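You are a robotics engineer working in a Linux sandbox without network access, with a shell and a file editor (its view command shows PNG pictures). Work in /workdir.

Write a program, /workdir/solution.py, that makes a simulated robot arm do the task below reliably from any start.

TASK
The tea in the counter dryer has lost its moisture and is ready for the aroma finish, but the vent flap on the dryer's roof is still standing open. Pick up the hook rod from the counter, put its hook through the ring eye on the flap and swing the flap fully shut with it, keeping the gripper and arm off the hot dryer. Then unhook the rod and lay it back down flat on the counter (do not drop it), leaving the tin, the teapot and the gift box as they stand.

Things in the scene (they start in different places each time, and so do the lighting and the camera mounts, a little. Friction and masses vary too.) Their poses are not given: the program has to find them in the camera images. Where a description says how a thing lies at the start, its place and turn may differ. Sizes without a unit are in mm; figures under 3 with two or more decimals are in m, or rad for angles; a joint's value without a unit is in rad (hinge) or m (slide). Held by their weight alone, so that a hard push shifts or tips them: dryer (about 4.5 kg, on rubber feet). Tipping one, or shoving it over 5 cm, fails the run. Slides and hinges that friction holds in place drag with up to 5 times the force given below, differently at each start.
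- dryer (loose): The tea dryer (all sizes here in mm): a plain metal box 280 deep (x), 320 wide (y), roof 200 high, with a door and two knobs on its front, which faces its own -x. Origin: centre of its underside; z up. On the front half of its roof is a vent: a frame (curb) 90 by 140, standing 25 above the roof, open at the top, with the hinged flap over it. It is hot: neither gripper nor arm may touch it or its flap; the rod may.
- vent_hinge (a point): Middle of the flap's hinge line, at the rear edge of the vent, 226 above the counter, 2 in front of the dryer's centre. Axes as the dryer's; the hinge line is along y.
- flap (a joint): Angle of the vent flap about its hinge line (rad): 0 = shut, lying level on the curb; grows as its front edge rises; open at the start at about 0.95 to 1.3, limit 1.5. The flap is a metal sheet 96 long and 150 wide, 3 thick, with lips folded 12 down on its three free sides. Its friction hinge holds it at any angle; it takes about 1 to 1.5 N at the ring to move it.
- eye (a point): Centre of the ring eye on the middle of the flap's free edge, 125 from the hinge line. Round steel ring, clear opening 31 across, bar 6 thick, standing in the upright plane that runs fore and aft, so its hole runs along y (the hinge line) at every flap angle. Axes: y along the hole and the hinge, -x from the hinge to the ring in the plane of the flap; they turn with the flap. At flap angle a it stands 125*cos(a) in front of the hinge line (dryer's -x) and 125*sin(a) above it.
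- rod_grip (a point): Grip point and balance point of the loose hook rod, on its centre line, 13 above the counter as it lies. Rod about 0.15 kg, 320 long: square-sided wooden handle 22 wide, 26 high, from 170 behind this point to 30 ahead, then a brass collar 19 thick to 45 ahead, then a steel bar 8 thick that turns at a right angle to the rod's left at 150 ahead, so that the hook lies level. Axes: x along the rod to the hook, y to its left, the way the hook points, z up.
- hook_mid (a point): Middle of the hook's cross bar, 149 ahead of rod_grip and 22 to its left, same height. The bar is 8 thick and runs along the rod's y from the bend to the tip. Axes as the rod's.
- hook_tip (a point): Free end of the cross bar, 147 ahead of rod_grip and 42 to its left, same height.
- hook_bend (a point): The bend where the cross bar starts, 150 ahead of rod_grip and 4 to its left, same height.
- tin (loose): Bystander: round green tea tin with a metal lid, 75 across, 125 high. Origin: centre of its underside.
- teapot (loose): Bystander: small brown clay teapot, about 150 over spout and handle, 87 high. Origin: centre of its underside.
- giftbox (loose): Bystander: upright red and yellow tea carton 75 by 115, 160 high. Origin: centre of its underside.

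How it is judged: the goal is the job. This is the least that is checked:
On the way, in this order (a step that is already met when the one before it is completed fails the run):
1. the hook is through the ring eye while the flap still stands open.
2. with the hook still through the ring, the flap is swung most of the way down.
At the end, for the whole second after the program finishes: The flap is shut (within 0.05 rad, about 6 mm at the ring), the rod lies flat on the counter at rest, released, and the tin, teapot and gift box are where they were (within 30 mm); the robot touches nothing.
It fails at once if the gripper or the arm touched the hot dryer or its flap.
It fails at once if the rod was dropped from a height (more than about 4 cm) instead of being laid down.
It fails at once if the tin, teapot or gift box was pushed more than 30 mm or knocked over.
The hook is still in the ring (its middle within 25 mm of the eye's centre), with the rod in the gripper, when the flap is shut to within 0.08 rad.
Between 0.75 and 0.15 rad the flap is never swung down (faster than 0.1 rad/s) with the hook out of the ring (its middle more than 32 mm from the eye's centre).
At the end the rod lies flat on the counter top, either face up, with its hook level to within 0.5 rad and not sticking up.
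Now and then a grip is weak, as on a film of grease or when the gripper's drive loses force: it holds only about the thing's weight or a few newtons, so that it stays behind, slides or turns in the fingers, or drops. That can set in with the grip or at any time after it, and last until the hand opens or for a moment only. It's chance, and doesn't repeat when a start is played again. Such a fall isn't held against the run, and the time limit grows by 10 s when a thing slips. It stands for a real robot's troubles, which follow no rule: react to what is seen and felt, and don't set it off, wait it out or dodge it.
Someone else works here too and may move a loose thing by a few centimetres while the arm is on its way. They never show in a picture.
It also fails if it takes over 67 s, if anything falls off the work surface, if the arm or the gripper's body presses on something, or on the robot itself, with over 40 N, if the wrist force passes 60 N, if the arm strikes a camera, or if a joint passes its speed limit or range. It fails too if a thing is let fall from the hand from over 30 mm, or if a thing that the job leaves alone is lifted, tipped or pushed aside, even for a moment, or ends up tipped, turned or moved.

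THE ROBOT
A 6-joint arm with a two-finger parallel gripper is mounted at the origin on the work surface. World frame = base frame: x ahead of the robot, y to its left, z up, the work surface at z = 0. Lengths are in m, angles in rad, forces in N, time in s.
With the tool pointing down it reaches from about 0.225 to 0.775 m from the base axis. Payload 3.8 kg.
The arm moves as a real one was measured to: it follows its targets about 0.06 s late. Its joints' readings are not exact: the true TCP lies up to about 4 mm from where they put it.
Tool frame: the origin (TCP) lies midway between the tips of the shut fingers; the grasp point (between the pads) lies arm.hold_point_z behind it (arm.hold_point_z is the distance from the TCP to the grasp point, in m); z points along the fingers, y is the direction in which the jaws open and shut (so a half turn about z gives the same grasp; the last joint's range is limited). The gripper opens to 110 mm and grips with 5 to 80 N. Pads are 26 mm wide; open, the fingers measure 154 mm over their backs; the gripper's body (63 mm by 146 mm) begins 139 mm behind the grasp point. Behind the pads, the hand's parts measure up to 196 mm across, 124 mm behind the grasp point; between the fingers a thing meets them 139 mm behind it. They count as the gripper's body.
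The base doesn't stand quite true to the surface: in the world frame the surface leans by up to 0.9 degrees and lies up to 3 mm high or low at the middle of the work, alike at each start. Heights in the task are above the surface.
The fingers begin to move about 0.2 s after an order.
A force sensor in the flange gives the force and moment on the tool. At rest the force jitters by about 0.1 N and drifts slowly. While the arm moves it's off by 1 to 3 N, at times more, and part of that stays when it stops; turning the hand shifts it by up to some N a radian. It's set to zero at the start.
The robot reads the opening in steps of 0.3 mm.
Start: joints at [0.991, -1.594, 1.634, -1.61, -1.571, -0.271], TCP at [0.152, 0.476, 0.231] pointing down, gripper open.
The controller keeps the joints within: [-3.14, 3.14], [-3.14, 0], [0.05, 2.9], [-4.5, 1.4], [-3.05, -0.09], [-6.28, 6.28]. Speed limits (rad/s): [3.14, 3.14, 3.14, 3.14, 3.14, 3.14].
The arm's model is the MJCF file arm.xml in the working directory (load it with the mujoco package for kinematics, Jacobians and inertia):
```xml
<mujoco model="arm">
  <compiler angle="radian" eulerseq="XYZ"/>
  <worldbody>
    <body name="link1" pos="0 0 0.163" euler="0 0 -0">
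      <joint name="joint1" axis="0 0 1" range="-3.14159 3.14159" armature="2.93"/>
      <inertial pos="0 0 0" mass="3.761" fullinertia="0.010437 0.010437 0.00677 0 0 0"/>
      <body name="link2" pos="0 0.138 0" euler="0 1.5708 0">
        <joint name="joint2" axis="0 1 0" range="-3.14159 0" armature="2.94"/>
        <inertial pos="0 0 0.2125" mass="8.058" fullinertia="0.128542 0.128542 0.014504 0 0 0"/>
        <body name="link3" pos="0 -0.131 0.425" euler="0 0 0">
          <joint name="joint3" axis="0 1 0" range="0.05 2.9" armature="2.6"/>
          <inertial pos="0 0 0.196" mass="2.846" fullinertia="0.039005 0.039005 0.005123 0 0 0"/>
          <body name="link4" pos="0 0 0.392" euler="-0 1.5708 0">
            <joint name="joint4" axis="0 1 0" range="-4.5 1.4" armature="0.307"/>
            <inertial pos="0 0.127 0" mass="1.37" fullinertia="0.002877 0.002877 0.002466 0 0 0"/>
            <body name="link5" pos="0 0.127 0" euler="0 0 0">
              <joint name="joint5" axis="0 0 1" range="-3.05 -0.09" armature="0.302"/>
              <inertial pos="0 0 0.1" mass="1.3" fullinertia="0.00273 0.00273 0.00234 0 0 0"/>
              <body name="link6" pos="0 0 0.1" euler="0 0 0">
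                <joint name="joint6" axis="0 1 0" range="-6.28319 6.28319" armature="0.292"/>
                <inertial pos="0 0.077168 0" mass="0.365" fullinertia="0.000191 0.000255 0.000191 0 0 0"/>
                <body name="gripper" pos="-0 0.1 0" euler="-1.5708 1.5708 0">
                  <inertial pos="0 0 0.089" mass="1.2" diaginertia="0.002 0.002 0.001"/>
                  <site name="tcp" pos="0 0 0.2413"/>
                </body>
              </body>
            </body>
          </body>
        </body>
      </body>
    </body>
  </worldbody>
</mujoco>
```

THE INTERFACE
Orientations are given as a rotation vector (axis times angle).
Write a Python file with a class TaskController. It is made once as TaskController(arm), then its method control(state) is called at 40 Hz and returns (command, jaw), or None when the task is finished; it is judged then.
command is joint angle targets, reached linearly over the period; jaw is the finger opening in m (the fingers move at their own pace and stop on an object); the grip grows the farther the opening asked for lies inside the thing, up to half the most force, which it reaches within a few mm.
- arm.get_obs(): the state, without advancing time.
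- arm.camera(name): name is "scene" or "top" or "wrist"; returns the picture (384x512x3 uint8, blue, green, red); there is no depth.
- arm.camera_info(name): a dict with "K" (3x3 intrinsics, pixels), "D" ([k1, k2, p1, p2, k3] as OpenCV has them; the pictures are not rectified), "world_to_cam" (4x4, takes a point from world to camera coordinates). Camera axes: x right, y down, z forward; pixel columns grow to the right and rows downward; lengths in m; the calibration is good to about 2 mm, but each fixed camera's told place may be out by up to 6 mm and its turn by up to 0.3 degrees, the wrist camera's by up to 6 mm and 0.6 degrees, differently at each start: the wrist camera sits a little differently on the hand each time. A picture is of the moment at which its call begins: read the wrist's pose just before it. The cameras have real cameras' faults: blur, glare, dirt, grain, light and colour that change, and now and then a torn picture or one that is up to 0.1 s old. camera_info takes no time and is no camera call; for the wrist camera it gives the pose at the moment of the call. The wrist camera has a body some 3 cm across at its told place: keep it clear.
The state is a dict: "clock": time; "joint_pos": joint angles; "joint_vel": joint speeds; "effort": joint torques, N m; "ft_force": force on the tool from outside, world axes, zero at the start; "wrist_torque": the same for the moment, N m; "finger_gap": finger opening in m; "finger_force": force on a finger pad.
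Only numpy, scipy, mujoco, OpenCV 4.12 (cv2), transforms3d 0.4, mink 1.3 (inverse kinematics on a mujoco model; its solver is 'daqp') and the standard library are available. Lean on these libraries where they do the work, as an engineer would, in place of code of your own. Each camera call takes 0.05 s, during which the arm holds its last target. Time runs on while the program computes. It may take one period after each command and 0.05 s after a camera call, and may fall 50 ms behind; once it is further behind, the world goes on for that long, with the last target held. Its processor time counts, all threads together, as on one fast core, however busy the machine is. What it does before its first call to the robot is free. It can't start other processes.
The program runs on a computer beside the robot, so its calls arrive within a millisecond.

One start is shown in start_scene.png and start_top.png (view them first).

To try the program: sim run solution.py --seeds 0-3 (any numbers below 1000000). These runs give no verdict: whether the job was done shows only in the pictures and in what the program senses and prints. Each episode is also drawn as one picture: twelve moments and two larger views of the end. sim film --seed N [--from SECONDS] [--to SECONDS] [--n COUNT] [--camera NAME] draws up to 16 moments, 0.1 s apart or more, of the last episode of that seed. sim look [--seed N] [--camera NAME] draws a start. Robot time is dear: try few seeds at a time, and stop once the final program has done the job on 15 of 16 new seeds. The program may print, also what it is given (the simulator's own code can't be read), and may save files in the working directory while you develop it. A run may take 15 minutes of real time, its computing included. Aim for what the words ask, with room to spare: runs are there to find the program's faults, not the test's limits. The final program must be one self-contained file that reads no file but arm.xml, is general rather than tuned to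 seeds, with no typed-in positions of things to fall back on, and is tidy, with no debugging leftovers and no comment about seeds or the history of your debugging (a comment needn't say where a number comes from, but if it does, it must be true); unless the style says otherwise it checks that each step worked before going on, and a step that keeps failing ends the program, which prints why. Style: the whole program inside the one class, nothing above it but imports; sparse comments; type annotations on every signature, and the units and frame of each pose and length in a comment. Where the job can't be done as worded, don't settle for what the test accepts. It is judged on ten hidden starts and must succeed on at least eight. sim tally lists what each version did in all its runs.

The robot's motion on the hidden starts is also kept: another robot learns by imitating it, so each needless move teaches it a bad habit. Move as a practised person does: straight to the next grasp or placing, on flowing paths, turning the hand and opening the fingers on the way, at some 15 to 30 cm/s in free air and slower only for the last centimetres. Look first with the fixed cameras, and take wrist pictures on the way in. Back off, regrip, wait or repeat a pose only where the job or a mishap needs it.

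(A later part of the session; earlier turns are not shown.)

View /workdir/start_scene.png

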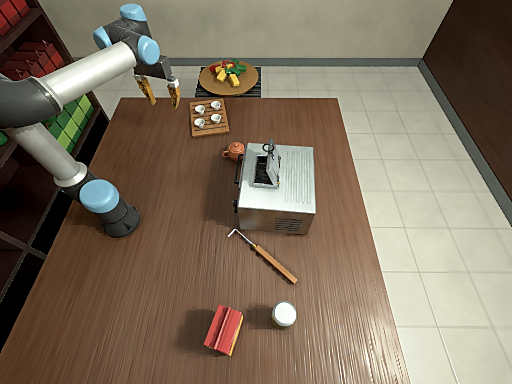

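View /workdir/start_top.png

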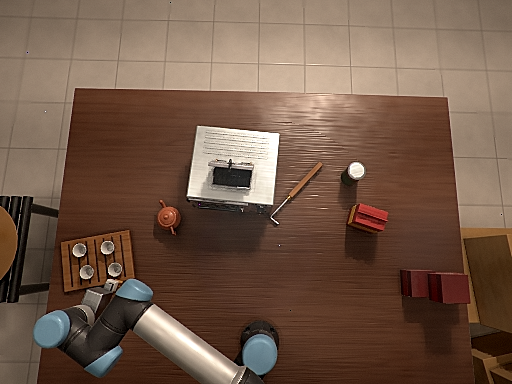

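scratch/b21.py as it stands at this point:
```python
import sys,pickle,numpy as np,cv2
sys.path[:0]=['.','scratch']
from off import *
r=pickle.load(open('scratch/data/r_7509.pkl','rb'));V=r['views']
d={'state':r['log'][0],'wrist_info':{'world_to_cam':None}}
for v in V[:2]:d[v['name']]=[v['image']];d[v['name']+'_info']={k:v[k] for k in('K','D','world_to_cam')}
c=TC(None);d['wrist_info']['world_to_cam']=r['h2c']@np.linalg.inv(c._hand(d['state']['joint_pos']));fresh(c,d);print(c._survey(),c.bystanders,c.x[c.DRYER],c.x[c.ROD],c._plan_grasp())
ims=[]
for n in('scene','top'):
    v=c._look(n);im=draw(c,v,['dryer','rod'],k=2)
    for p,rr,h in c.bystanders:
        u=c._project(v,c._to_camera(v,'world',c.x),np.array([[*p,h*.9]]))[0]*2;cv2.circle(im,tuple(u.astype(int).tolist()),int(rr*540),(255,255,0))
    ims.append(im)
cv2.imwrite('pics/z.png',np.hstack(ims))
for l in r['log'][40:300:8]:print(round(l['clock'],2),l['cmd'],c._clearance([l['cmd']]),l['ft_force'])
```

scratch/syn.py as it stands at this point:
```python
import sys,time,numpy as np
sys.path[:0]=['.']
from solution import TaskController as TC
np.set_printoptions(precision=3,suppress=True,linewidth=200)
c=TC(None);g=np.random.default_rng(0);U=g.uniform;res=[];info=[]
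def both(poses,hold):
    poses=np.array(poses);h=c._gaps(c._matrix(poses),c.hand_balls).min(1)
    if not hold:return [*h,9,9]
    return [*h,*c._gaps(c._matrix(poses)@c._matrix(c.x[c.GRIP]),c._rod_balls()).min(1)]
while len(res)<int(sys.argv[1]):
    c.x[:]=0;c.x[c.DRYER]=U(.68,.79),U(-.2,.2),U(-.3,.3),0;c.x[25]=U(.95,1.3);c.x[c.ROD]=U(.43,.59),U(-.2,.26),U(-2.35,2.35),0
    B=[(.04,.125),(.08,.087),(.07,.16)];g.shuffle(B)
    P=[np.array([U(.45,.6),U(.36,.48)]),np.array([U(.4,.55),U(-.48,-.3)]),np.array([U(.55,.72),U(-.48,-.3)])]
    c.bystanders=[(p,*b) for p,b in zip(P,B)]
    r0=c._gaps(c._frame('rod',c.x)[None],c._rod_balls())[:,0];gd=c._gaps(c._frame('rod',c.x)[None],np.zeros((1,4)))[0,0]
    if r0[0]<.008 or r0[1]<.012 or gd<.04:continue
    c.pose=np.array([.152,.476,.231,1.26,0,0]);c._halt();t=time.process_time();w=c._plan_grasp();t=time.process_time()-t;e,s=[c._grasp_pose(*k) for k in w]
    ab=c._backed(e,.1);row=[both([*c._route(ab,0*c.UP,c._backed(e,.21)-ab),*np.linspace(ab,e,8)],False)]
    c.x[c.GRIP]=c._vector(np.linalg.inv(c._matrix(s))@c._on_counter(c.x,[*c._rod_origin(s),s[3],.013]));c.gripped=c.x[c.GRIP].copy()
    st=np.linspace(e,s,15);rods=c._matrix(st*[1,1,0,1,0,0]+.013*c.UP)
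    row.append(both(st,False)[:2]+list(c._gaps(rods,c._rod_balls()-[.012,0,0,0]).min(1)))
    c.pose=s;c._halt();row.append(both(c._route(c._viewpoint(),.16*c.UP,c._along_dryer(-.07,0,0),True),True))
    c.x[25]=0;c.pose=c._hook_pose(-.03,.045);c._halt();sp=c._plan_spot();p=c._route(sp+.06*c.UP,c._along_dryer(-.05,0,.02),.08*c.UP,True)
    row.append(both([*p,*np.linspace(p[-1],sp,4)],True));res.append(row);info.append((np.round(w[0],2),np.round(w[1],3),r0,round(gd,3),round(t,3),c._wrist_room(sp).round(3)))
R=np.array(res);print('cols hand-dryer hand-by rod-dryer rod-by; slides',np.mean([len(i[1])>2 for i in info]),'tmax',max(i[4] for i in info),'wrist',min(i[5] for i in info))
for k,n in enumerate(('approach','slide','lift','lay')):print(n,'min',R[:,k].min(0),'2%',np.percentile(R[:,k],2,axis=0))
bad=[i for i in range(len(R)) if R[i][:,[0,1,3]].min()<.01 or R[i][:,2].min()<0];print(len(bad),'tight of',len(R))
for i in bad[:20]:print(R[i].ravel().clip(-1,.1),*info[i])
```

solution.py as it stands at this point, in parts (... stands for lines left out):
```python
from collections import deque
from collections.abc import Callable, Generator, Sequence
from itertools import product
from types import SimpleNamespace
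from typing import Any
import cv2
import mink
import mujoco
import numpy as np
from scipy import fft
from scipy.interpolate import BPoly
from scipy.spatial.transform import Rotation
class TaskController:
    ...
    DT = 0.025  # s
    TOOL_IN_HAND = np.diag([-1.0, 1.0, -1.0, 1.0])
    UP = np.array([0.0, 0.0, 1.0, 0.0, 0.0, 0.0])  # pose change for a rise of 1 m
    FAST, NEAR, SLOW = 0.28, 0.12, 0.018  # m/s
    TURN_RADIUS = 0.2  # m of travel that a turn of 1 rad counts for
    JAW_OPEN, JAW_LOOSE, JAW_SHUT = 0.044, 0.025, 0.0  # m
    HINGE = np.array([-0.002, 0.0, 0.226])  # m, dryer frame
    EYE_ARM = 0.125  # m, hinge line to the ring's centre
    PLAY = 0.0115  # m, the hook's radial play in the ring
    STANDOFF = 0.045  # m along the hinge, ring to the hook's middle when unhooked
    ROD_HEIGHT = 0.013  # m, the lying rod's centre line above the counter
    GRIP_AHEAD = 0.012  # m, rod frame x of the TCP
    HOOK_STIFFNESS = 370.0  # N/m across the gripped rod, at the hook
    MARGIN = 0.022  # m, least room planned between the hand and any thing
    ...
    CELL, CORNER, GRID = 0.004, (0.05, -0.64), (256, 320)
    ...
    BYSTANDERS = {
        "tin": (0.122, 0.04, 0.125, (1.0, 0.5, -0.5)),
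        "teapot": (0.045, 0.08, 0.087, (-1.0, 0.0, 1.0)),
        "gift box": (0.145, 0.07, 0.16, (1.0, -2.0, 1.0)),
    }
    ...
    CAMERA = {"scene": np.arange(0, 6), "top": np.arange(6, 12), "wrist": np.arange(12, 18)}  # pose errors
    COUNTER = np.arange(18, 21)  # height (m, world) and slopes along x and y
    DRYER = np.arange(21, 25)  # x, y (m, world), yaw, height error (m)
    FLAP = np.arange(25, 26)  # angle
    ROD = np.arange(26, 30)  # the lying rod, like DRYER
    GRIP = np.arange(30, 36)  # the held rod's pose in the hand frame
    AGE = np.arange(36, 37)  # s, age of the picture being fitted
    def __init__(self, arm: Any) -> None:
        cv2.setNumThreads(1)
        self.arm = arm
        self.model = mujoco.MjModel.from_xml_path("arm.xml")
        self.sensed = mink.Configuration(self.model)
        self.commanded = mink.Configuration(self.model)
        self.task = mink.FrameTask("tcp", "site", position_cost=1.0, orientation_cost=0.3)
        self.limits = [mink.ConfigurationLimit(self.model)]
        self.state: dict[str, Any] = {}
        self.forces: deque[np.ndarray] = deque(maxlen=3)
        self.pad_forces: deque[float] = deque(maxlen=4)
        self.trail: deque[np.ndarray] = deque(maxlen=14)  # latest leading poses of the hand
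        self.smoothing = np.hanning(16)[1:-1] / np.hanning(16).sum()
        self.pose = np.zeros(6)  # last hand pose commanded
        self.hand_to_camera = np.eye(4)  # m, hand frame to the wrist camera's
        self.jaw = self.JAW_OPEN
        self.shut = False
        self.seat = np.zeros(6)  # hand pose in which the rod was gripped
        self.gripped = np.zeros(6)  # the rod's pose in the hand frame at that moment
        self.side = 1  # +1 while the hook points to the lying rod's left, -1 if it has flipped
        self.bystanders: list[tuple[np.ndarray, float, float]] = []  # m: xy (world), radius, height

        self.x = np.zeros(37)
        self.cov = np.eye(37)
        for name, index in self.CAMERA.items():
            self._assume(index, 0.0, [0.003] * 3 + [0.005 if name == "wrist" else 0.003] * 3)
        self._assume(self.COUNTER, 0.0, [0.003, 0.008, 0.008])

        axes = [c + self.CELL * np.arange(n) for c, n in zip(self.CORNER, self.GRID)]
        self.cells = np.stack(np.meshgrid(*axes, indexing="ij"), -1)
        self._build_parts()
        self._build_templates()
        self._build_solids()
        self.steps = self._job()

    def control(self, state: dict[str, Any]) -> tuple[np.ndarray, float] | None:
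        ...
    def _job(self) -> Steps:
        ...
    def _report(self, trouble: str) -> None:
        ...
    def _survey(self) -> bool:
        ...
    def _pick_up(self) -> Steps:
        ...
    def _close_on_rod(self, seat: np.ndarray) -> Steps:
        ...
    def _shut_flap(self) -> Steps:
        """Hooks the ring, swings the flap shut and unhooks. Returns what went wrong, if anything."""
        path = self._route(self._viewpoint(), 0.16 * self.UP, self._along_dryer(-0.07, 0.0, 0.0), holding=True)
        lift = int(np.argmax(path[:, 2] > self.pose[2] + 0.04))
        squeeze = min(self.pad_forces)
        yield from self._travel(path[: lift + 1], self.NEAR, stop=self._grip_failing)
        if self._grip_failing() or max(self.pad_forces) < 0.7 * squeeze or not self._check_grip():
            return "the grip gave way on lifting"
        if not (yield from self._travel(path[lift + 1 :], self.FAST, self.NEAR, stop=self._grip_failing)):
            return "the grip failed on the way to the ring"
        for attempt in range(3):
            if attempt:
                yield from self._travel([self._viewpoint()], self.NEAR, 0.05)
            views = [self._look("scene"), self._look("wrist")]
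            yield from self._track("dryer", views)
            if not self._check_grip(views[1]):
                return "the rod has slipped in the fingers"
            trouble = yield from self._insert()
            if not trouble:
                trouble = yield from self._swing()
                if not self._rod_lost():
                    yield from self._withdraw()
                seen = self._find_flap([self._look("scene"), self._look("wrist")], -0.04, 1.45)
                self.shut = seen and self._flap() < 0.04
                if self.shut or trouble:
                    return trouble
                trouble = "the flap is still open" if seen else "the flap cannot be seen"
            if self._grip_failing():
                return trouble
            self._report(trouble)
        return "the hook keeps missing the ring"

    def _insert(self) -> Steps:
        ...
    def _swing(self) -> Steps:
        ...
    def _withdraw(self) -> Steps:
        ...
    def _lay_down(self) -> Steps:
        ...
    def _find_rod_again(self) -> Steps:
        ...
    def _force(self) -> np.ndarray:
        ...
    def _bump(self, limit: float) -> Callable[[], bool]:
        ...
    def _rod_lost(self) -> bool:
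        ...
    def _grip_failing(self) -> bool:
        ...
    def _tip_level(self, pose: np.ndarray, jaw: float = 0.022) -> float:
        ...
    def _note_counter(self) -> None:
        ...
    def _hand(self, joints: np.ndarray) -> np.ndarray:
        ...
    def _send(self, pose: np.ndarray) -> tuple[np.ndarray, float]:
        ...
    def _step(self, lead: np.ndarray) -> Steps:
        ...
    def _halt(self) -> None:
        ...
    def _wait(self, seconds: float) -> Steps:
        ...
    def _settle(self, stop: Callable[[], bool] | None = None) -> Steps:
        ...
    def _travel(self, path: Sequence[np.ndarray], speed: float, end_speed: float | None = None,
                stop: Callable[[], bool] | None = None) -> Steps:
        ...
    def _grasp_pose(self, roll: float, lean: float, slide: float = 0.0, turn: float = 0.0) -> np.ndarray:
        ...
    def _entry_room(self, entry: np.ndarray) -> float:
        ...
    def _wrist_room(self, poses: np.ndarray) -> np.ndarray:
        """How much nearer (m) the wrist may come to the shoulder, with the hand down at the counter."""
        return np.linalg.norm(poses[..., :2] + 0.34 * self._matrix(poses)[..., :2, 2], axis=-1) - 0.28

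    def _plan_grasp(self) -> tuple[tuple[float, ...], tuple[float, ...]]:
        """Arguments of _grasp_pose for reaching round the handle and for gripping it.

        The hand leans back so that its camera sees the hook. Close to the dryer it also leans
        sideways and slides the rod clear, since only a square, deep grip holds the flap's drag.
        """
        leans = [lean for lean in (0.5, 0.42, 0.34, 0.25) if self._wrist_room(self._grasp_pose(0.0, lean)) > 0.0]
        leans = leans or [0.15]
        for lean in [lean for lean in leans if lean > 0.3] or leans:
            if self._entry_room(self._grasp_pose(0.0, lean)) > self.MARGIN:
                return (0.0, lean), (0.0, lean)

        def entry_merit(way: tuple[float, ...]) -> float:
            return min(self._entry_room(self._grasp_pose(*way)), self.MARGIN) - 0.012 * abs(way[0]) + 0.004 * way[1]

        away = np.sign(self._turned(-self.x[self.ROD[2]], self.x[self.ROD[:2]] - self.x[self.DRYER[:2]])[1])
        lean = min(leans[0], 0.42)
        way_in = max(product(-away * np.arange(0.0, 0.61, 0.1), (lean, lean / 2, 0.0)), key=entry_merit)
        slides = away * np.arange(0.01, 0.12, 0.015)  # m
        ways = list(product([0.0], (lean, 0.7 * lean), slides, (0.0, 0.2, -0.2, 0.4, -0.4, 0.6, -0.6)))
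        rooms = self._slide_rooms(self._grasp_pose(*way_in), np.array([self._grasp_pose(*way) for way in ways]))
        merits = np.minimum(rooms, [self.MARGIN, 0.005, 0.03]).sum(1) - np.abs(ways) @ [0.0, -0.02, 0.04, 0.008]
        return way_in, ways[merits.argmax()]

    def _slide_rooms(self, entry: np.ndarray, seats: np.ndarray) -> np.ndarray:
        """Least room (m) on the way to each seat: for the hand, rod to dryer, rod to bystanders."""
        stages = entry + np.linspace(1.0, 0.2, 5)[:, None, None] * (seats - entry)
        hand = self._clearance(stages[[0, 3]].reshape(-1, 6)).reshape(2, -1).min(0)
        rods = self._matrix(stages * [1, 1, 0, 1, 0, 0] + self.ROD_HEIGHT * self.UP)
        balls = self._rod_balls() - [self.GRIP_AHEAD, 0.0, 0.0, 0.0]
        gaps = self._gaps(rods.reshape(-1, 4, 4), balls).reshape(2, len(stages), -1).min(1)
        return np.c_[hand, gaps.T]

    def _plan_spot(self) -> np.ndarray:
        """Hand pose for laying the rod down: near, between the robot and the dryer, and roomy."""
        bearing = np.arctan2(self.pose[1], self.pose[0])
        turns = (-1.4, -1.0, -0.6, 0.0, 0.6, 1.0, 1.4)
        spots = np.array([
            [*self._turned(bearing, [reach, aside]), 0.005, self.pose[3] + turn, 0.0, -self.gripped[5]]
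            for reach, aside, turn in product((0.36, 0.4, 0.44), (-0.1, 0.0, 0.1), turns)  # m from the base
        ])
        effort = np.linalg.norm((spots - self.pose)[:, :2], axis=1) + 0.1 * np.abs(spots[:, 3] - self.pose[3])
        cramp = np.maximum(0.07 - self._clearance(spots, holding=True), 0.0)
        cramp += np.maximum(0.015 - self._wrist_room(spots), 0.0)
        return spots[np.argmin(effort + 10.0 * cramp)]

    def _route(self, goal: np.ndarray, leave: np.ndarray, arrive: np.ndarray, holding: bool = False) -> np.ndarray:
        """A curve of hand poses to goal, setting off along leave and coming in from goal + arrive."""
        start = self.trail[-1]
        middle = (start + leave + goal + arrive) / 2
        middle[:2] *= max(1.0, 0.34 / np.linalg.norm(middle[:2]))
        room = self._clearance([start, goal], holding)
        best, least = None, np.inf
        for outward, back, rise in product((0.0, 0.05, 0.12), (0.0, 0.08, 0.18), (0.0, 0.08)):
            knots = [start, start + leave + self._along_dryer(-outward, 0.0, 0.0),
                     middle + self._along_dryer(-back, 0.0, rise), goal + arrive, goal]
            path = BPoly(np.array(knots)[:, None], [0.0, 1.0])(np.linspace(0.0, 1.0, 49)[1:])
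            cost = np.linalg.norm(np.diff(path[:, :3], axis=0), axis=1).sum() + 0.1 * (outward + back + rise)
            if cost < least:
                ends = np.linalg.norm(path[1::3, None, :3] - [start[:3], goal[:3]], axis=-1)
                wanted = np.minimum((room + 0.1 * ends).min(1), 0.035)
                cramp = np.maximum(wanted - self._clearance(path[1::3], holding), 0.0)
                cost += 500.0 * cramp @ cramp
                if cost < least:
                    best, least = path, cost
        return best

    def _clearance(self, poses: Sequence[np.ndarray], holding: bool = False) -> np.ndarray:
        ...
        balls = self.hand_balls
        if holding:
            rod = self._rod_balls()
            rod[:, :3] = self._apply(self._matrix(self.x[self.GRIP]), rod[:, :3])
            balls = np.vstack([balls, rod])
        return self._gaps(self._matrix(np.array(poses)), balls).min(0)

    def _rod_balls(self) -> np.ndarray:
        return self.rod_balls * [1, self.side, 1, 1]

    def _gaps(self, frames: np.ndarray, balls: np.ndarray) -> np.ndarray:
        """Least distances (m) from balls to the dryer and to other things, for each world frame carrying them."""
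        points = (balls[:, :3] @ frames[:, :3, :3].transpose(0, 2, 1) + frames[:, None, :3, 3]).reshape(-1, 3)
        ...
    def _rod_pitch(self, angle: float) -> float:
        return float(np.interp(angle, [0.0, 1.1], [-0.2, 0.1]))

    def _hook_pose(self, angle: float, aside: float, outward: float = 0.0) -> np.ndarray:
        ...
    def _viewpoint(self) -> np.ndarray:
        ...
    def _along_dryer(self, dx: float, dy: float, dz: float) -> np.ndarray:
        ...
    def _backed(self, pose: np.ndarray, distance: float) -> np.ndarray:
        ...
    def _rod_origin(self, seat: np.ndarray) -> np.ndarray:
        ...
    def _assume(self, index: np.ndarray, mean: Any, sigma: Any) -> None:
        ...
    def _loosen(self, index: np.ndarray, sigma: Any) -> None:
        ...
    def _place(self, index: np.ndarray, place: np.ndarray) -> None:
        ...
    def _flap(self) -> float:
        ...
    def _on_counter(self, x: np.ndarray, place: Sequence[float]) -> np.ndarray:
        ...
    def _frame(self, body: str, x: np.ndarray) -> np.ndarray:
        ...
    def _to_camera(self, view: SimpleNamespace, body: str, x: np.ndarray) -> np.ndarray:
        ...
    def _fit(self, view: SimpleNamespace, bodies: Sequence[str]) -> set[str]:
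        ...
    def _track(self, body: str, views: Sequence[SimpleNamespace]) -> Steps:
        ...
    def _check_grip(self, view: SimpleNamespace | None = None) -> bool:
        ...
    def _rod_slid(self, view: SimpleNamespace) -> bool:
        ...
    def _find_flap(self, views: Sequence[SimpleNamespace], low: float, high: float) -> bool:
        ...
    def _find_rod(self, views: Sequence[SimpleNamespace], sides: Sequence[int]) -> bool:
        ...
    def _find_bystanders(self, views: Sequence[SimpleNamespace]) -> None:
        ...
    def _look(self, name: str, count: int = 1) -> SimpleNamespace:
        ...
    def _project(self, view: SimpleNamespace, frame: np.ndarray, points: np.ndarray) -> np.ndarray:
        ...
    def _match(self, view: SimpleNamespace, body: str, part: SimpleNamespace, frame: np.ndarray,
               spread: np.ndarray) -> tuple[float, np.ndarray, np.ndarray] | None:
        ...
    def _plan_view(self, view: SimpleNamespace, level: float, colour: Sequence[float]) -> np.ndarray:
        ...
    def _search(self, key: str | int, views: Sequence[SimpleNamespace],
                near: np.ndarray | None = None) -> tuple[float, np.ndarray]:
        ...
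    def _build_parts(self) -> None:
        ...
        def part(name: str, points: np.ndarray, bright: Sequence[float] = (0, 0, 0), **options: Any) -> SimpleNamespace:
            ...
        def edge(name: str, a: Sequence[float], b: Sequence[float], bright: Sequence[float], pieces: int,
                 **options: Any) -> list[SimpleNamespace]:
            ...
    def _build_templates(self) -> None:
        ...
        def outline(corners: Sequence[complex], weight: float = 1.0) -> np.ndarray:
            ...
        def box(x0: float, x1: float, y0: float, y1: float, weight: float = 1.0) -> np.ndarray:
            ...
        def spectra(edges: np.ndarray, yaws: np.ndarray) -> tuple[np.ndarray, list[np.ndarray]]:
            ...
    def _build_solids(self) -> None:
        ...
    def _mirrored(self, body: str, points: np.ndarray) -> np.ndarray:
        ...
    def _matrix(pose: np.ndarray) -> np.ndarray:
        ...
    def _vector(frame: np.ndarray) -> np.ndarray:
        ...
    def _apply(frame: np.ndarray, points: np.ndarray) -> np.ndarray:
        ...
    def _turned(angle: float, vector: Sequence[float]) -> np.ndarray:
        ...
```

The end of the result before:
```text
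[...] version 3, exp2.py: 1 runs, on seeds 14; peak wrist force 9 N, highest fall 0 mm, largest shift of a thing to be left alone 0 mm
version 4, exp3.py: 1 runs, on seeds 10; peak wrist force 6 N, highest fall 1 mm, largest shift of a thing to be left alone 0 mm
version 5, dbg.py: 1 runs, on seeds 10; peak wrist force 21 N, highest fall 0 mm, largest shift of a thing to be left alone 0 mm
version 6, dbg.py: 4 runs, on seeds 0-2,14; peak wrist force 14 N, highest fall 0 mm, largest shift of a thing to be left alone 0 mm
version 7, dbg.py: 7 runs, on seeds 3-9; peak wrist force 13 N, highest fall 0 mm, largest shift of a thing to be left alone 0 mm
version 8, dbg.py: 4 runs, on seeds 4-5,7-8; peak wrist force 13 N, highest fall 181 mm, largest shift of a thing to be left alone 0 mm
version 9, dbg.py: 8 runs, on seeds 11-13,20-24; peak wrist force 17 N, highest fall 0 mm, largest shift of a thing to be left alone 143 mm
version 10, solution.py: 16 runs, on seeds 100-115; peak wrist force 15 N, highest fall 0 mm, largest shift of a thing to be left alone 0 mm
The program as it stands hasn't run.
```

```bash
cd /workdir && sed -n 718,782p solution.py; OMP_NUM_THREADS=1 python scratch/syn.py 600
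```

```text
    def _find_flap(self, views: Sequence[SimpleNamespace], low: float, high: float) -> bool:
        """Finds the flap's angle between two bounds. Returns whether the ring was seen."""
        angles = np.arange(low, max(high, low + 0.01), 0.04)
        scores = np.zeros(len(angles))
        trial = self.x.copy()
        for (i, angle), view in product(enumerate(angles), views):
            trial[self.FLAP] = angle
            frame = self._to_camera(view, "flap", trial)
            spread = np.eye(2) * (4.0 if view.name == "wrist" else 0.0)
            match = self._match(view, "flap", self.parts["flap"][0], frame, spread)
            scores[i] += match[0] if match else 0.0
        if not scores.any():
            return False
        self._assume(self.FLAP, angles[scores.argmax()], 0.04)
        return "ring" in set().union(*(self._fit(view, ["dryer", "flap"]) for view in views))

    def _find_rod(self, views: Sequence[SimpleNamespace], sides: Sequence[int]) -> bool:
        (score, place), side = max(((self._search(side, views), side) for side in sides), key=lambda f: f[0][0])
        if score < 0.25:
            return False
        self.side = side
        self._place(self.ROD, place)
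        return len(set().union(*(self._fit(view, ["rod"]) for view in views))) >= 3

    def _find_bystanders(self, views: Sequence[SimpleNamespace]) -> None:
        ground = np.dstack([self.cells, np.zeros(self.GRID)])  # m, world
        dryer = np.abs(self._apply(np.linalg.inv(self._frame("dryer", self.x)), ground))  # m, dryer frame
        possible = (dryer[..., :2].max(-1) > 0.18) & (np.abs(self.cells[..., 1]) < 0.55) & (self.cells[..., 0] > 0.25)
        self.bystanders = []
        for name, (level, radius, height, colour) in self.BYSTANDERS.items():
            edges = sum(self._plan_view(view, level, colour) for view in views)
            spectrum = fft.fft2(edges.astype(np.complex64))
            scores = np.max([fft.ifft2(spectrum * template).real for template in self.templates[name][1]], axis=0)
            centre = self.cells.reshape(-1, 2)[(scores * possible).argmax()]
            possible &= np.linalg.norm(self.cells - centre, axis=-1) > 0.075
            self.bystanders.append((centre, radius, height))

    # ------------------------------------------------------------------ pictures

    def _look(self, name: str, count: int = 1) -> SimpleNamespace:
        """Takes a picture, or the mean of several, and prepares its edge fields."""
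        state, info = self.arm.get_obs(), self.arm.camera_info(name)
        image = sum(self.arm.camera(name).astype(np.float32) for _ in range(count)) / count
        view = SimpleNamespace(name=name, image=image, drift=np.zeros((4, 4)), **info)
        view.hidden = np.zeros(image.shape[:2], np.float32)
        if name == "wrist":
            earlier = self._hand(state["joint_pos"] - 0.05 * state["joint_vel"])
            view.drift = (self.hand_to_camera @ np.linalg.inv(earlier) - view.world_to_cam) / 0.05
            half = state["finger_gap"] / 2 - 0.002
            profile = ((0.0, 0.0), (0.008, 0.0), (0.0, 0.13), (0.045, 0.13))
            finger = np.array([[x, half + y, z] for x in (-0.016, 0.016) for y, z in profile])  # m, hand frame
            for sign in (1, -1):
                outline = self._project(view, self.hand_to_camera, finger * [1, sign, 1])
                cv2.fillConvexPoly(view.hidden, cv2.convexHull(outline.astype(np.int32)), 1.0)
            view.hidden[325:] = 1.0
        view.fields = {}
        for channel, colour in (("grey", (0.4, 0.4, 0.2)), ("yellow", (-1.0, 1.0, 0.0))):
            smooth = cv2.GaussianBlur(image @ np.float32(colour), (0, 0), 1.0 if name == "wrist" else 0.7)
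            gradient = cv2.Sobel(smooth, -1, 1, 0), cv2.Sobel(smooth, -1, 0, 1)
            size = cv2.magnitude(*gradient)
            scale = cv2.blur(size, (9, 9)) + 1.5 * float(np.median(size[::4, ::4])) + 4.0
            view.fields[channel] = cv2.merge([g / scale for g in gradient])
        return view

    def _project(self, view: SimpleNamespace, frame: np.ndarray, points: np.ndarray) -> np.ndarray:
cols hand-dryer hand-by rod-dryer rod-by; slides 0.335 tmax 0.024 wrist 0.003
approach min [ 0.007 -0.009  9.     9.   ] 2% [0.019 0.025 9.    9.   ]
slide min [ 0.008 -0.011  0.003  0.012] 2% [0.017 0.022 0.011 0.018]
lift min [ 0.019 -0.008 -0.019 -0.002] 2% [0.024 0.027 0.002 0.017]
lay min [ 0.07   0.006  0.004 -0.013] 2% [0.071 0.02  0.013 0.017]
26 tight of 600
[0.1   0.068 0.1   0.1   0.1   0.076 0.1   0.1   0.07  0.078 0.033 0.1   0.071 0.01  0.011 0.004] [0.  0.5] [0.  0.5] [0.148 0.135] 0.204 0.001 0.058
[ 0.1   -0.009  0.1    0.1    0.1   -0.011  0.022  0.025  0.1   -0.008  0.013  0.026  0.075  0.1    0.016  0.1  ] [-0.    0.42] [0.   0.42 0.01 0.  ] [0.023 0.035] 0.18 0.02 0.026
[ 0.1    0.043  0.1    0.1    0.1    0.043  0.068  0.084  0.049  0.057 -0.001  0.085  0.075  0.074  0.017  0.1  ] [0.  0.5] [0.  0.5] [0.068 0.084] 0.173 0.001 0.085
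[ 0.1    0.054  0.1    0.1    0.1    0.054  0.045  0.039  0.05   0.057 -0.018  0.04   0.072  0.018  0.008  0.   ] [0.  0.5] [0.  0.5] [0.045 0.039] 0.192 0.001 0.045
[ 0.023  0.1    0.1    0.1    0.023  0.1    0.025  0.1    0.028  0.1   -0.018  0.1    0.075  0.067  0.015  0.075] [0.  0.5] [0.  0.5] [0.025 0.219] 0.063 0.001 0.046
[ 0.077  0.1    0.1    0.1    0.077  0.1    0.011  0.1    0.082  0.1   -0.009  0.1    0.072  0.1    0.017  0.1  ] [0.  0.5] [0.  0.5] [0.011 0.163] 0.11 0.001 0.063
[0.074 0.008 0.1   0.1   0.1   0.008 0.081 0.033 0.077 0.021 0.039 0.034 0.075 0.1   0.017 0.1  ] [0.   0.42] [ 0.    0.42 -0.01 -0.4 ] [0.081 0.05 ] 0.174 0.019 0.123
[ 0.1    0.077  0.1    0.1    0.1    0.077  0.085  0.043  0.1    0.082  0.029  0.043  0.072  0.006  0.011 -0.013] [0.  0.5] [0.  0.5] [0.085 0.043] 0.242 0.001 0.027
[0.017 0.1   0.1   0.1   0.017 0.1   0.021 0.1   0.024 0.092 0.002 0.095 0.075 0.016 0.015 0.008] [-0.5   0.21] [0.    0.42  0.055 0.   ] [0.021 0.19 ] 0.041 0.018 0.01
[0.1   0.1   0.1   0.1   0.1   0.1   0.1   0.1   0.073 0.1   0.038 0.1   0.072 0.018 0.011 0.009] [0.  0.5] [0.  0.5] [0.141 0.23 ] 0.164 0.001 0.025
[ 0.052  0.1    0.1    0.1    0.062  0.1    0.021  0.1    0.071  0.085  0.006  0.092  0.072  0.02   0.011 -0.013] [0.  0.5] [0.  0.5] [0.021 0.215] 0.091 0.001 0.033
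[ 0.053  0.1    0.1    0.1    0.067  0.1    0.013  0.1    0.071  0.1   -0.003  0.071  0.071  0.1    0.016  0.1  ] [0.  0.5] [0.  0.5] [0.013 0.158] 0.102 0.001 0.119
[ 0.023  0.033  0.1    0.1    0.015  0.015  0.003  0.017  0.019  0.017 -0.006  0.     0.074  0.072  0.017  0.073] [-0.4   0.21] [0.    0.294 0.085 0.6  ] [0.012 0.017] 0.073 0.019 0.027
[0.044 0.023 0.1   0.1   0.1   0.023 0.062 0.023 0.074 0.033 0.035 0.003 0.075 0.1   0.016 0.091] [0.   0.42] [0.   0.42] [0.062 0.023] 0.153 0.001 0.026
[0.053 0.1   0.1   0.1   0.053 0.1   0.051 0.033 0.059 0.1   0.033 0.037 0.072 0.007 0.013 0.   ] [0.  0.5] [0.  0.5] [0.051 0.033] 0.222 0.001 0.146
[ 0.1   -0.     0.1    0.1    0.1   -0.     0.1    0.046  0.1    0.007  0.038  0.046  0.075  0.1    0.016  0.1  ] [0.   0.42] [ 0.    0.42 -0.01 -0.2 ] [0.167 0.058] 0.197 0.018 0.015
[ 0.02   0.1    0.1    0.1    0.02   0.1    0.025  0.1    0.029  0.1   -0.005  0.1    0.075  0.053  0.016  0.048] [-0.5   0.42] [0.    0.42  0.025 0.   ] [0.025 0.29 ] 0.045 0.019 0.061
[0.1   0.1   0.1   0.1   0.1   0.1   0.1   0.1   0.067 0.1   0.038 0.1   0.075 0.018 0.014 0.004] [0.  0.5] [0.  0.5] [0.235 0.138] 0.252 0.001 0.07
[ 0.1    0.1    0.1    0.1    0.1    0.1    0.034  0.1    0.023  0.1   -0.019  0.1    0.072  0.073  0.017  0.074] [0.  0.5] [0.  0.5] [0.034 0.154] 0.142 0.001 0.049
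[0.1   0.032 0.1   0.1   0.1   0.003 0.1   0.034 0.06  0.01  0.033 0.058 0.071 0.07  0.017 0.066] [-0.  0.] [0.   0.42 0.01 0.6 ] [0.164 0.034] 0.28 0.018 0.028
```

```bash
cd /workdir && cp solution.py scratch/v10b.py && python - <<'E'
s=open('solution.py').read()
a=s.index('        away = np.sign(self._turned(-self.x[self.ROD[2]]')
b=s.index('        ways = list(product([0.0], (lean, 0.7')
s=s[:a]+'''        lean = min(leans[0], 0.42)
        way_in = max(product(0.1 * np.arange(-6, 7), (lean, lean / 2, 0.0)), key=entry_merit)
        slides = np.arange(0.01, 0.12, 0.015)  # m
        slides = -np.sign(way_in[0]) * slides if way_in[0] else np.r_[slides[:4], -slides[:4]]
'''+s[b:]
a=s.index('        room = self._clearance([start, goal], holding)')
b=s.index('    def _rod_balls')
s=s[:a]+'''        room = self._rooms([start, goal], holding)[:, None]
        best, least = None, np.inf
        for outward, back, rise, early in product((0.0, 0.05, 0.12), (0.0, 0.08, 0.18), (0.0, 0.1), (0.0, 0.5, -0.5)):
            via = middle + self._along_dryer(-back, 0.0, rise)
            via[3] += early * (goal[3] - start[3])
            knots = [start, start + leave + self._along_dryer(-outward, 0.0, rise / 2), via, goal + arrive, goal]
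            path = BPoly(np.array(knots)[:, None], [0.0, 1.0])(np.linspace(0.0, 1.0, 49)[1:])
            cost = np.linalg.norm(np.diff(path[:, :3], axis=0), axis=1).sum()
            cost += 0.1 * (outward + back + rise) + 0.03 * abs(early)
            if cost < least:
                ends = np.linalg.norm(path[1::3, None, :3] - [start[:3], goal[:3]], axis=-1)
                wanted = np.minimum((room + 0.1 * ends).min(-1), [[0.035], [0.045]])  # m: dryer, other things
                cramp = np.maximum(wanted - self._rooms(path[1::3], holding), 0.0)
                cost += 500.0 * np.square(cramp).sum()
                if cost < least:
                    best, least = path, cost
        return best

    def _rooms(self, poses: Sequence[np.ndarray], holding: bool) -> np.ndarray:
        """Least distances (m) from the hand, and the rod if holding, to the dryer and to other things."""
        balls = self.hand_balls
        if holding:
            rod = self._rod_balls()
            rod[:, :3] = self._apply(self._matrix(self.x[self.GRIP]), rod[:, :3])
            balls = np.vstack([balls, rod])
        return self._gaps(self._matrix(np.array(poses)), balls)

    def _clearance(self, poses: Sequence[np.ndarray], holding: bool = False) -> np.ndarray:
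        return self._rooms(poses, holding).min(0)

'''+s[b:]
s=s.replace("Close to the dryer it also leans\n        sideways","Close to another thing it also leans\n        sideways")
open('solution.py','w').write(s)
t=open('scratch/syn.py').read()
t=t.replace("c=TC(None);","c=TC(None);RT=[];_r=c._route\ndef rt(*a,**k):\n    t=time.process_time();p=_r(*a,**k);RT.append((time.process_time()-t,np.linalg.norm(np.diff(p[:,:3],axis=0),axis=1).sum()));return p\nc._route=rt;")
t+="print('route t/len 50,95,max',np.percentile(np.array(RT).reshape(-1,3,2),[50,95,100],axis=0).transpose(2,1,0))\n"
open('scratch/syn.py','w').write(t)
E
OMP_NUM_THREADS=1 python scratch/syn.py 600; OMP_NUM_THREADS=1 python scratch/b21.py
```

```text
cols hand-dryer hand-by rod-dryer rod-by; slides 0.335 tmax 0.028 wrist 0.003
approach min [0.007 0.014 9.    9.   ] 2% [0.019 0.025 9.    9.   ]
slide min [0.003 0.015 0.003 0.012] 2% [0.017 0.023 0.011 0.018]
lift min [ 0.015  0.02  -0.012  0.01 ] 2% [0.024 0.031 0.007 0.023]
lay min [ 0.07   0.005  0.013 -0.013] 2% [0.071 0.018 0.014 0.017]
18 tight of 600
[0.1   0.068 0.1   0.1   0.1   0.076 0.1   0.1   0.084 0.078 0.031 0.1   0.075 0.012 0.016 0.004] [0.  0.5] [0.  0.5] [0.148 0.135] 0.204 0.001 0.058
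[0.037 0.1   0.1   0.1   0.003 0.1   0.015 0.06  0.022 0.1   0.038 0.06  0.074 0.089 0.014 0.1  ] [0. 0.] [ 0.     0.294  0.055 -0.2  ] [0.015 0.065] 0.071 0.027 0.102
[0.1   0.054 0.1   0.1   0.1   0.054 0.045 0.039 0.064 0.061 0.    0.04  0.076 0.017 0.014 0.   ] [0.  0.5] [0.  0.5] [0.045 0.039] 0.192 0.001 0.045
[ 0.023  0.1    0.1    0.1    0.023  0.1    0.025  0.1    0.015  0.1   -0.012  0.1    0.075  0.067  0.015  0.075] [0.  0.5] [0.  0.5] [0.025 0.219] 0.063 0.001 0.046
[ 0.077  0.1    0.1    0.1    0.077  0.1    0.011  0.1    0.082  0.1   -0.005  0.1    0.072  0.1    0.017  0.1  ] [0.  0.5] [0.  0.5] [0.011 0.163] 0.11 0.001 0.063
[ 0.1    0.077  0.1    0.1    0.1    0.077  0.085  0.043  0.1    0.086  0.028  0.043  0.075  0.005  0.015 -0.013] [0.  0.5] [0.  0.5] [0.085 0.043] 0.242 0.001 0.027
[0.017 0.1   0.1   0.1   0.017 0.1   0.021 0.1   0.024 0.1   0.02  0.1   0.075 0.016 0.015 0.008] [-0.5   0.21] [0.    0.42  0.055 0.   ] [0.021 0.19 ] 0.041 0.025 0.01
[0.1   0.1   0.1   0.1   0.1   0.1   0.1   0.1   0.081 0.1   0.038 0.1   0.075 0.018 0.015 0.008] [0.  0.5] [0.  0.5] [0.141 0.23 ] 0.164 0.001 0.025
[ 0.052  0.1    0.1    0.1    0.062  0.1    0.021  0.1    0.071  0.1    0.006  0.1    0.075  0.013  0.015 -0.013] [0.  0.5] [0.  0.5] [0.021 0.215] 0.091 0.001 0.033
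[ 0.053  0.1    0.1    0.1    0.067  0.1    0.013  0.1    0.054  0.1   -0.006  0.1    0.071  0.1    0.016  0.1  ] [0.  0.5] [0.  0.5] [0.013 0.158] 0.102 0.001 0.119
[ 0.023  0.033  0.1    0.1    0.015  0.015  0.003  0.017  0.019  0.02  -0.007  0.01   0.074  0.072  0.017  0.073] [-0.4   0.21] [0.    0.294 0.085 0.6  ] [0.012 0.017] 0.073 0.025 0.027
[0.053 0.1   0.1   0.1   0.053 0.1   0.051 0.033 0.059 0.1   0.033 0.037 0.075 0.011 0.016 0.   ] [0.  0.5] [0.  0.5] [0.051 0.033] 0.222 0.001 0.146
[0.1   0.1   0.1   0.1   0.1   0.1   0.1   0.1   0.067 0.1   0.038 0.1   0.081 0.018 0.016 0.004] [0.  0.5] [0.  0.5] [0.235 0.138] 0.252 0.001 0.07
[ 0.1    0.1    0.1    0.1    0.1    0.1    0.034  0.1    0.042  0.1   -0.003  0.1    0.072  0.073  0.017  0.074] [0.  0.5] [0.  0.5] [0.034 0.154] 0.142 0.001 0.049
[0.1   0.081 0.1   0.1   0.1   0.1   0.1   0.027 0.1   0.1   0.039 0.027 0.075 0.016 0.014 0.004] [0.  0.5] [0.  0.5] [0.174 0.027] 0.275 0.001 0.003
[ 0.038  0.1    0.1    0.1    0.043  0.1    0.019  0.1    0.052  0.1   -0.004  0.1    0.075  0.1    0.016  0.1  ] [0.  0.5] [0.  0.5] [0.019 0.159] 0.073 0.001 0.051
[ 0.025  0.044  0.1    0.1    0.025  0.045  0.062  0.055  0.034  0.053  0.039  0.026  0.075  0.021  0.013 -0.013] [-0.2   0.42] [0.   0.42 0.04 0.  ] [0.062 0.055] 0.11 0.025 0.043
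[0.007 0.068 0.1   0.1   0.008 0.045 0.011 0.054 0.051 0.045 0.032 0.054 0.075 0.1   0.015 0.1  ] [0.2  0.42] [ 0.    0.42 -0.07  0.  ] [0.011 0.081] 0.042 0.025 0.02
route t/len 50,95,max [[[0.005 0.005 0.029]
  [0.006 0.029 0.034]
  [0.008 0.01  0.014]]

 [[0.583 0.769 0.826]
  [0.443 0.618 0.703]
  [0.195 0.244 0.344]]]
True [(array([ 0.598, -0.432]), 0.04, 0.125), (array([ 0.446, -0.384]), 0.08, 0.087), (array([0.554, 0.444]), 0.07, 0.16)] [ 0.751  0.088 -0.24  -0.   ] [ 0.557  0.199 -1.935  0.   ] ((np.float64(0.5), 0.42), (0.0, 0.42, np.float64(-0.115), -0.6))
1.37 [ 0.267  0.382  0.218  0.079  0.185 -0.155] [0.207] [ 0.227 -0.654  0.22 ]
1.57 [ 0.294  0.36   0.213 -0.195  0.228 -0.191] [0.18] [-0.783 -1.57   0.764]
1.77 [ 0.322  0.338  0.208 -0.47   0.271 -0.228] [0.159] [-0.062 -0.582  0.524]
1.97 [ 0.35   0.316  0.202 -0.744  0.314 -0.264] [0.141] [-0.453 -2.013 -0.269]
2.17 [ 0.38   0.293  0.194 -1.018  0.357 -0.3  ] [0.125] [-0.546 -1.95   0.536]
2.37 [ 0.41   0.27   0.183 -1.293  0.4   -0.336] [0.111] [-1.157 -1.004  1.47 ]
2.57 [ 0.443  0.246  0.168 -1.567  0.442 -0.372] [0.108] [-2.109 -1.808  1.416]
2.77 [ 0.478  0.222  0.144 -1.812  0.481 -0.404] [0.092] [-1.594 -0.891 -0.081]
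2.97 [ 0.5    0.209  0.119 -1.918  0.497 -0.418] [0.066] [-0.673 -2.143 -0.561]
3.27 [ 0.509  0.204  0.103 -1.935  0.5   -0.42 ] [0.056] [-0.503 -1.616  0.236]
3.47 [ 0.517  0.199  0.083 -1.937  0.5   -0.42 ] [0.047] [-1.413 -0.984  0.856]
3.72 [ 0.525  0.194  0.062 -1.938  0.5   -0.42 ] [0.038] [-1.017 -1.555  1.139]
3.92 [ 0.532  0.191  0.047 -1.938  0.5   -0.42 ] [0.031] [-1.161 -1.465  0.323]
4.12 [ 0.538  0.189  0.037 -1.938  0.5   -0.42 ] [0.03] [-1.15  -2.349  1.084]
4.32 [ 0.541  0.188  0.03  -1.938  0.5   -0.42 ] [0.03] [-1.317 -1.56   0.925]
4.52 [ 0.543  0.187  0.025 -1.937  0.5   -0.42 ] [0.029] [-0.984 -1.568  0.945]
4.72 [ 0.545  0.186  0.021 -1.937  0.5   -0.42 ] [0.029] [-2.124 -1.313  0.575]
4.92 [ 0.54   0.188  0.019 -1.921  0.468 -0.42 ] [0.032] [-0.387 -1.425  2.042]
5.12 [ 0.525  0.194  0.018 -1.887  0.399 -0.42 ] [0.042] [-0.395 -1.736  1.35 ]
5.32 [ 0.51   0.199  0.017 -1.852  0.329 -0.42 ] [0.05] [-0.411 -2.121  1.567]
5.52 [ 0.495  0.205  0.016 -1.817  0.259 -0.42 ] [0.054] [-0.952 -1.641  0.775]
5.72 [ 0.48   0.211  0.015 -1.782  0.189 -0.42 ] [0.054] [ 0.16  -2.258  2.357]
5.92 [ 0.465  0.216  0.014 -1.747  0.12  -0.42 ] [0.054] [-0.69  -2.419  2.439]
6.12 [ 0.453  0.221  0.013 -1.718  0.062 -0.42 ] [0.05] [-0.561 -2.074  3.92 ]
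6.32 [ 0.445  0.224  0.012 -1.699  0.024 -0.42 ] [0.047] [-0.826 -3.029  3.047]
6.52 [ 0.44   0.226  0.011 -1.688  0.001 -0.42 ] [0.045] [-0.317 -2.434  3.586]
6.72 [ 0.44   0.226  0.007 -1.687  0.    -0.42 ] [0.045] [-0.822 -2.626  3.888]
6.92 [ 0.44   0.226  0.004 -1.687  0.    -0.42 ] [0.042] [-1.411 -1.725  6.004]
7.12 [ 0.44   0.226  0.007 -1.687  0.    -0.42 ] [0.045] [-0.979 -2.551 -0.388]
7.32 [ 0.44   0.226  0.007 -1.687  0.    -0.42 ] [0.045] [-0.449 -2.02  -0.918]
7.52 [ 0.44   0.226  0.02  -1.684  0.    -0.42 ] [0.046] [-1.408 -1.977 -2.116]
7.72 [ 0.44   0.225  0.044 -1.671  0.    -0.419] [0.056] [-1.506 -1.756 -1.521]
7.97 [ 0.44   0.22   0.076 -1.63   0.    -0.416] [0.068] [-0.984 -0.646 -2.854]
```

```bash
cd /workdir && sed 's/^    row.append(both(\[\*p,/    if min(both([*p,*np.linspace(p[-1],sp,4)],True)[1::2])<.006: print("D",c.x[c.DRYER],"start",c.pose,"spot",sp,[(b[0],b[1]) for b in c.bystanders],c._rooms([*p[::6],p[-1],sp],True)[1])\n&/' scratch/syn.py > /tmp/s2.py && OMP_NUM_THREADS=1 python /tmp/s2.py 600 | grep -A1 ^D
```

```text
D [ 0.757 -0.122  0.283  0.   ] start [ 0.526 -0.259  0.188  0.283  0.    -0.7  ] spot [ 0.395 -0.194  0.005  0.283  0.    -0.5  ] [(array([0.489, 0.379]), 0.04), (array([ 0.507, -0.328]), 0.07), (array([ 0.665, -0.414]), 0.08)] [0.004 0.015 0.019 0.015 0.025 0.042 0.056 0.065 0.068 0.068]
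D [ 0.696 -0.103  0.254  0.   ] start [ 0.461 -0.233  0.188  0.254  0.    -0.7  ] spot [ 0.366 -0.073  0.005  0.854  0.    -0.5  ] [(array([0.505, 0.466]), 0.08), (array([ 0.404, -0.323]), 0.07), (array([ 0.628, -0.346]), 0.04)] [0.    0.013 0.019 0.029 0.047 0.054 0.067 0.059 0.058 0.052]
D [ 0.781 -0.169  0.28   0.   ] start [ 0.549 -0.305  0.188  0.28   0.    -0.7  ] spot [ 0.35  -0.194  0.005  0.28   0.    -0.5  ] [(array([0.531, 0.436]), 0.04), (array([ 0.444, -0.367]), 0.07), (array([ 0.577, -0.405]), 0.08)] [-0.013  0.001  0.005  0.008  0.014  0.035  0.054  0.072  0.078  0.078]
D [ 0.754 -0.177  0.282  0.   ] start [ 0.523 -0.314  0.188  0.282  0.    -0.7  ] spot [ 0.343 -0.206  0.005  0.282  0.    -0.5  ] [(array([0.573, 0.405]), 0.04), (array([ 0.407, -0.401]), 0.07), (array([ 0.554, -0.46 ]), 0.08)] [-0.013 -0.     0.006  0.016  0.028  0.04   0.055  0.072  0.074  0.074]
D [ 0.689 -0.144  0.28   0.   ] start [ 0.458 -0.28   0.188  0.28   0.    -0.7  ] spot [ 0.255 -0.273  0.005  0.88   0.    -0.5  ] [(array([0.501, 0.464]), 0.08), (array([ 0.415, -0.362]), 0.07), (array([ 0.679, -0.382]), 0.04)] [0.    0.013 0.015 0.011 0.025 0.039 0.05  0.06  0.064 0.064]
D [ 0.757 -0.142  0.176  0.   ] start [ 0.513 -0.253  0.188  0.176  0.    -0.7  ] spot [ 0.403 -0.087  0.005  0.776  0.    -0.5  ] [(array([0.573, 0.454]), 0.04), (array([ 0.458, -0.342]), 0.07), (array([ 0.583, -0.447]), 0.08)] [0.004 0.017 0.019 0.039 0.051 0.063 0.078 0.077 0.077 0.076]
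D [ 0.716 -0.191 -0.04   0.   ] start [ 0.454 -0.247  0.188 -0.04   0.    -0.7  ] spot [ 0.364 -0.084  0.005  0.56   0.    -0.5  ] [(array([0.472, 0.437]), 0.04), (array([ 0.414, -0.303]), 0.07), (array([ 0.574, -0.379]), 0.08)] [0.004 0.013 0.019 0.023 0.039 0.047 0.063 0.069 0.068 0.068]
D [ 0.774 -0.108  0.271  0.   ] start [ 0.541 -0.242  0.187  0.271  0.    -0.62 ] spot [ 0.369 -0.056  0.005  0.871  0.    -0.42 ] [(array([0.581, 0.384]), 0.04), (array([ 0.424, -0.333]), 0.07), (array([ 0.607, -0.357]), 0.08)] [-0.013  0.001  0.009  0.034  0.05   0.068  0.09   0.089  0.09   0.08 ]
cols hand-dryer hand-by rod-dryer rod-by; slides 0.335 tmax 0.025 wrist 0.003
```

```bash
cd /workdir && python - <<'E'
s=open('solution.py').read()
def rep(a,b):
    global s
    assert s.count(a)==1,a
    s=s.replace(a,b)
rep("stages[[0, 3]].reshape(-1, 6)).reshape(2, -1).min(0)","stages[::2].reshape(-1, 6)).reshape(3, -1).min(0)")
rep("        self.shut = False\n","        self.shut = False\n        self.shut_pitch = 0.0  # the rod's pitch as the flap closes\n")
rep("[0.0, 1.1], [-0.2, 0.1]","[0.0, 1.1], [self.shut_pitch, 0.1]")
rep('''        path = self._route(self._viewpoint(), 0.16''','''        self._plan_swing()
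        path = self._route(self._viewpoint(), 0.16''')
rep('''    def _plan_spot(self)''','''    def _plan_swing(self) -> None:
        """Has the swing end with the rod's tail low, so that it pulls downward, unless a thing stands under it."""
        for pitch in (-0.2, -0.12, -0.04):
            self.shut_pitch = pitch
            ends = [self._hook_pose(-0.2, aside) for aside in (0.0, self.STANDOFF)]
            if self._rooms(ends, holding=True)[1].min() > 0.012:
                return

    def _plan_spot(self)''')
rep('''        for outward, back, rise, early in product((0.0, 0.05, 0.12), (0.0, 0.08, 0.18), (0.0, 0.1), (0.0, 0.5, -0.5)):''',
'''        detours = product((0.0, 0.05, 0.12, 0.22), (0.0, 0.08, 0.18), (0.0, 0.1))  # m
        for (outward, back, rise), early in product(detours, (0.0, 0.5, -0.5)):''')
open('solution.py','w').write(s)
t=open('scratch/syn.py').read()
t=t.replace("c.pose=s;c._halt();row","c._plan_swing();SP.append(c.shut_pitch);c.pose=s;c._halt();row").replace("RT=[];","RT=[];SP=[];")+"print(np.unique(SP,return_counts=True))\n"
open('scratch/syn.py','w').write(t)
E
OMP_NUM_THREADS=1 python scratch/syn.py 1000; awk 'length>120' solution.py
```

```text
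cols hand-dryer hand-by rod-dryer rod-by; slides 0.336 tmax 0.028 wrist 0.001
approach min [0.005 0.014 9.    9.   ] 2% [0.02  0.026 9.    9.   ]
slide min [-0.025 -0.009  0.003  0.012] 2% [0.017 0.024 0.01  0.019]
lift min [-0.025 -0.006 -0.007  0.001] 2% [0.024 0.029 0.009 0.023]
lay min [0.07  0.026 0.013 0.015] 2% [0.071 0.041 0.014 0.039]
10 tight of 1000
[ 0.037  0.1    0.1    0.1   -0.003  0.1    0.015  0.061  0.047  0.1    0.035  0.071  0.075  0.087  0.014  0.1  ] [0. 0.] [ 0.     0.42   0.055 -0.6  ] [0.015 0.065] 0.071 0.026 0.102
[ 0.023  0.1    0.1    0.1    0.023  0.1    0.025  0.1    0.031  0.1   -0.004  0.08   0.075  0.067  0.015  0.075] [0.  0.5] [0.  0.5] [0.025 0.219] 0.063 0.001 0.046
[ 0.023  0.033  0.1    0.1    0.015  0.015  0.003  0.017  0.019  0.02  -0.007  0.01   0.074  0.072  0.017  0.073] [-0.4   0.21] [0.    0.294 0.085 0.6  ] [0.012 0.017] 0.073 0.023 0.027
[ 0.1    0.1    0.1    0.1    0.1    0.1    0.034  0.1    0.042  0.1   -0.003  0.1    0.072  0.073  0.017  0.074] [0.  0.5] [0.  0.5] [0.034 0.154] 0.142 0.001 0.049
[0.007 0.068 0.1   0.1   0.008 0.025 0.011 0.037 0.076 0.026 0.033 0.035 0.075 0.1   0.015 0.1  ] [0.2  0.42] [ 0.    0.42 -0.1   0.  ] [0.011 0.081] 0.042 0.025 0.02
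[ 0.023  0.1    0.1    0.1    0.02   0.1    0.003  0.095  0.024  0.1   -0.004  0.1    0.074  0.1    0.017  0.1  ] [0. 0.] [ 0.     0.294 -0.055 -0.6  ] [0.02  0.104] 0.07 0.022 0.03
[0.005 0.1   0.1   0.1   0.008 0.1   0.011 0.1   0.086 0.1   0.036 0.1   0.075 0.1   0.016 0.1  ] [0.2  0.42] [ 0.     0.42  -0.115  0.   ] [0.011 0.222] 0.041 0.024 0.034
[ 0.1    0.069  0.1    0.1    0.1    0.069  0.033  0.1    0.054  0.07  -0.007  0.1    0.082  0.041  0.015  0.041] [0.  0.5] [0.  0.5] [0.033 0.125] 0.171 0.001 0.084
[ 0.1    0.069  0.1    0.1    0.1    0.069  0.033  0.1    0.042  0.086 -0.004  0.1    0.075  0.1    0.017  0.1  ] [0.  0.5] [0.  0.5] [0.033 0.107] 0.141 0.001 0.04
[ 0.022  0.029  0.1    0.1   -0.025 -0.009  0.012  0.02  -0.025 -0.006  0.011  0.001  0.075  0.1    0.014  0.099] [0.6 0. ] [ 0.    0.42 -0.01 -0.2 ] [0.015 0.02 ] 0.043 0.022 0.027
route t/len 50,95,max [[[0.006 0.006 0.03 ]
  [0.007 0.031 0.041]
  [0.008 0.011 0.038]]

 [[0.577 0.769 0.834]
  [0.446 0.622 0.726]
  [0.196 0.252 0.38 ]]]
(array([-0.2 , -0.12, -0.04]), array([965,   5,  30]))
```

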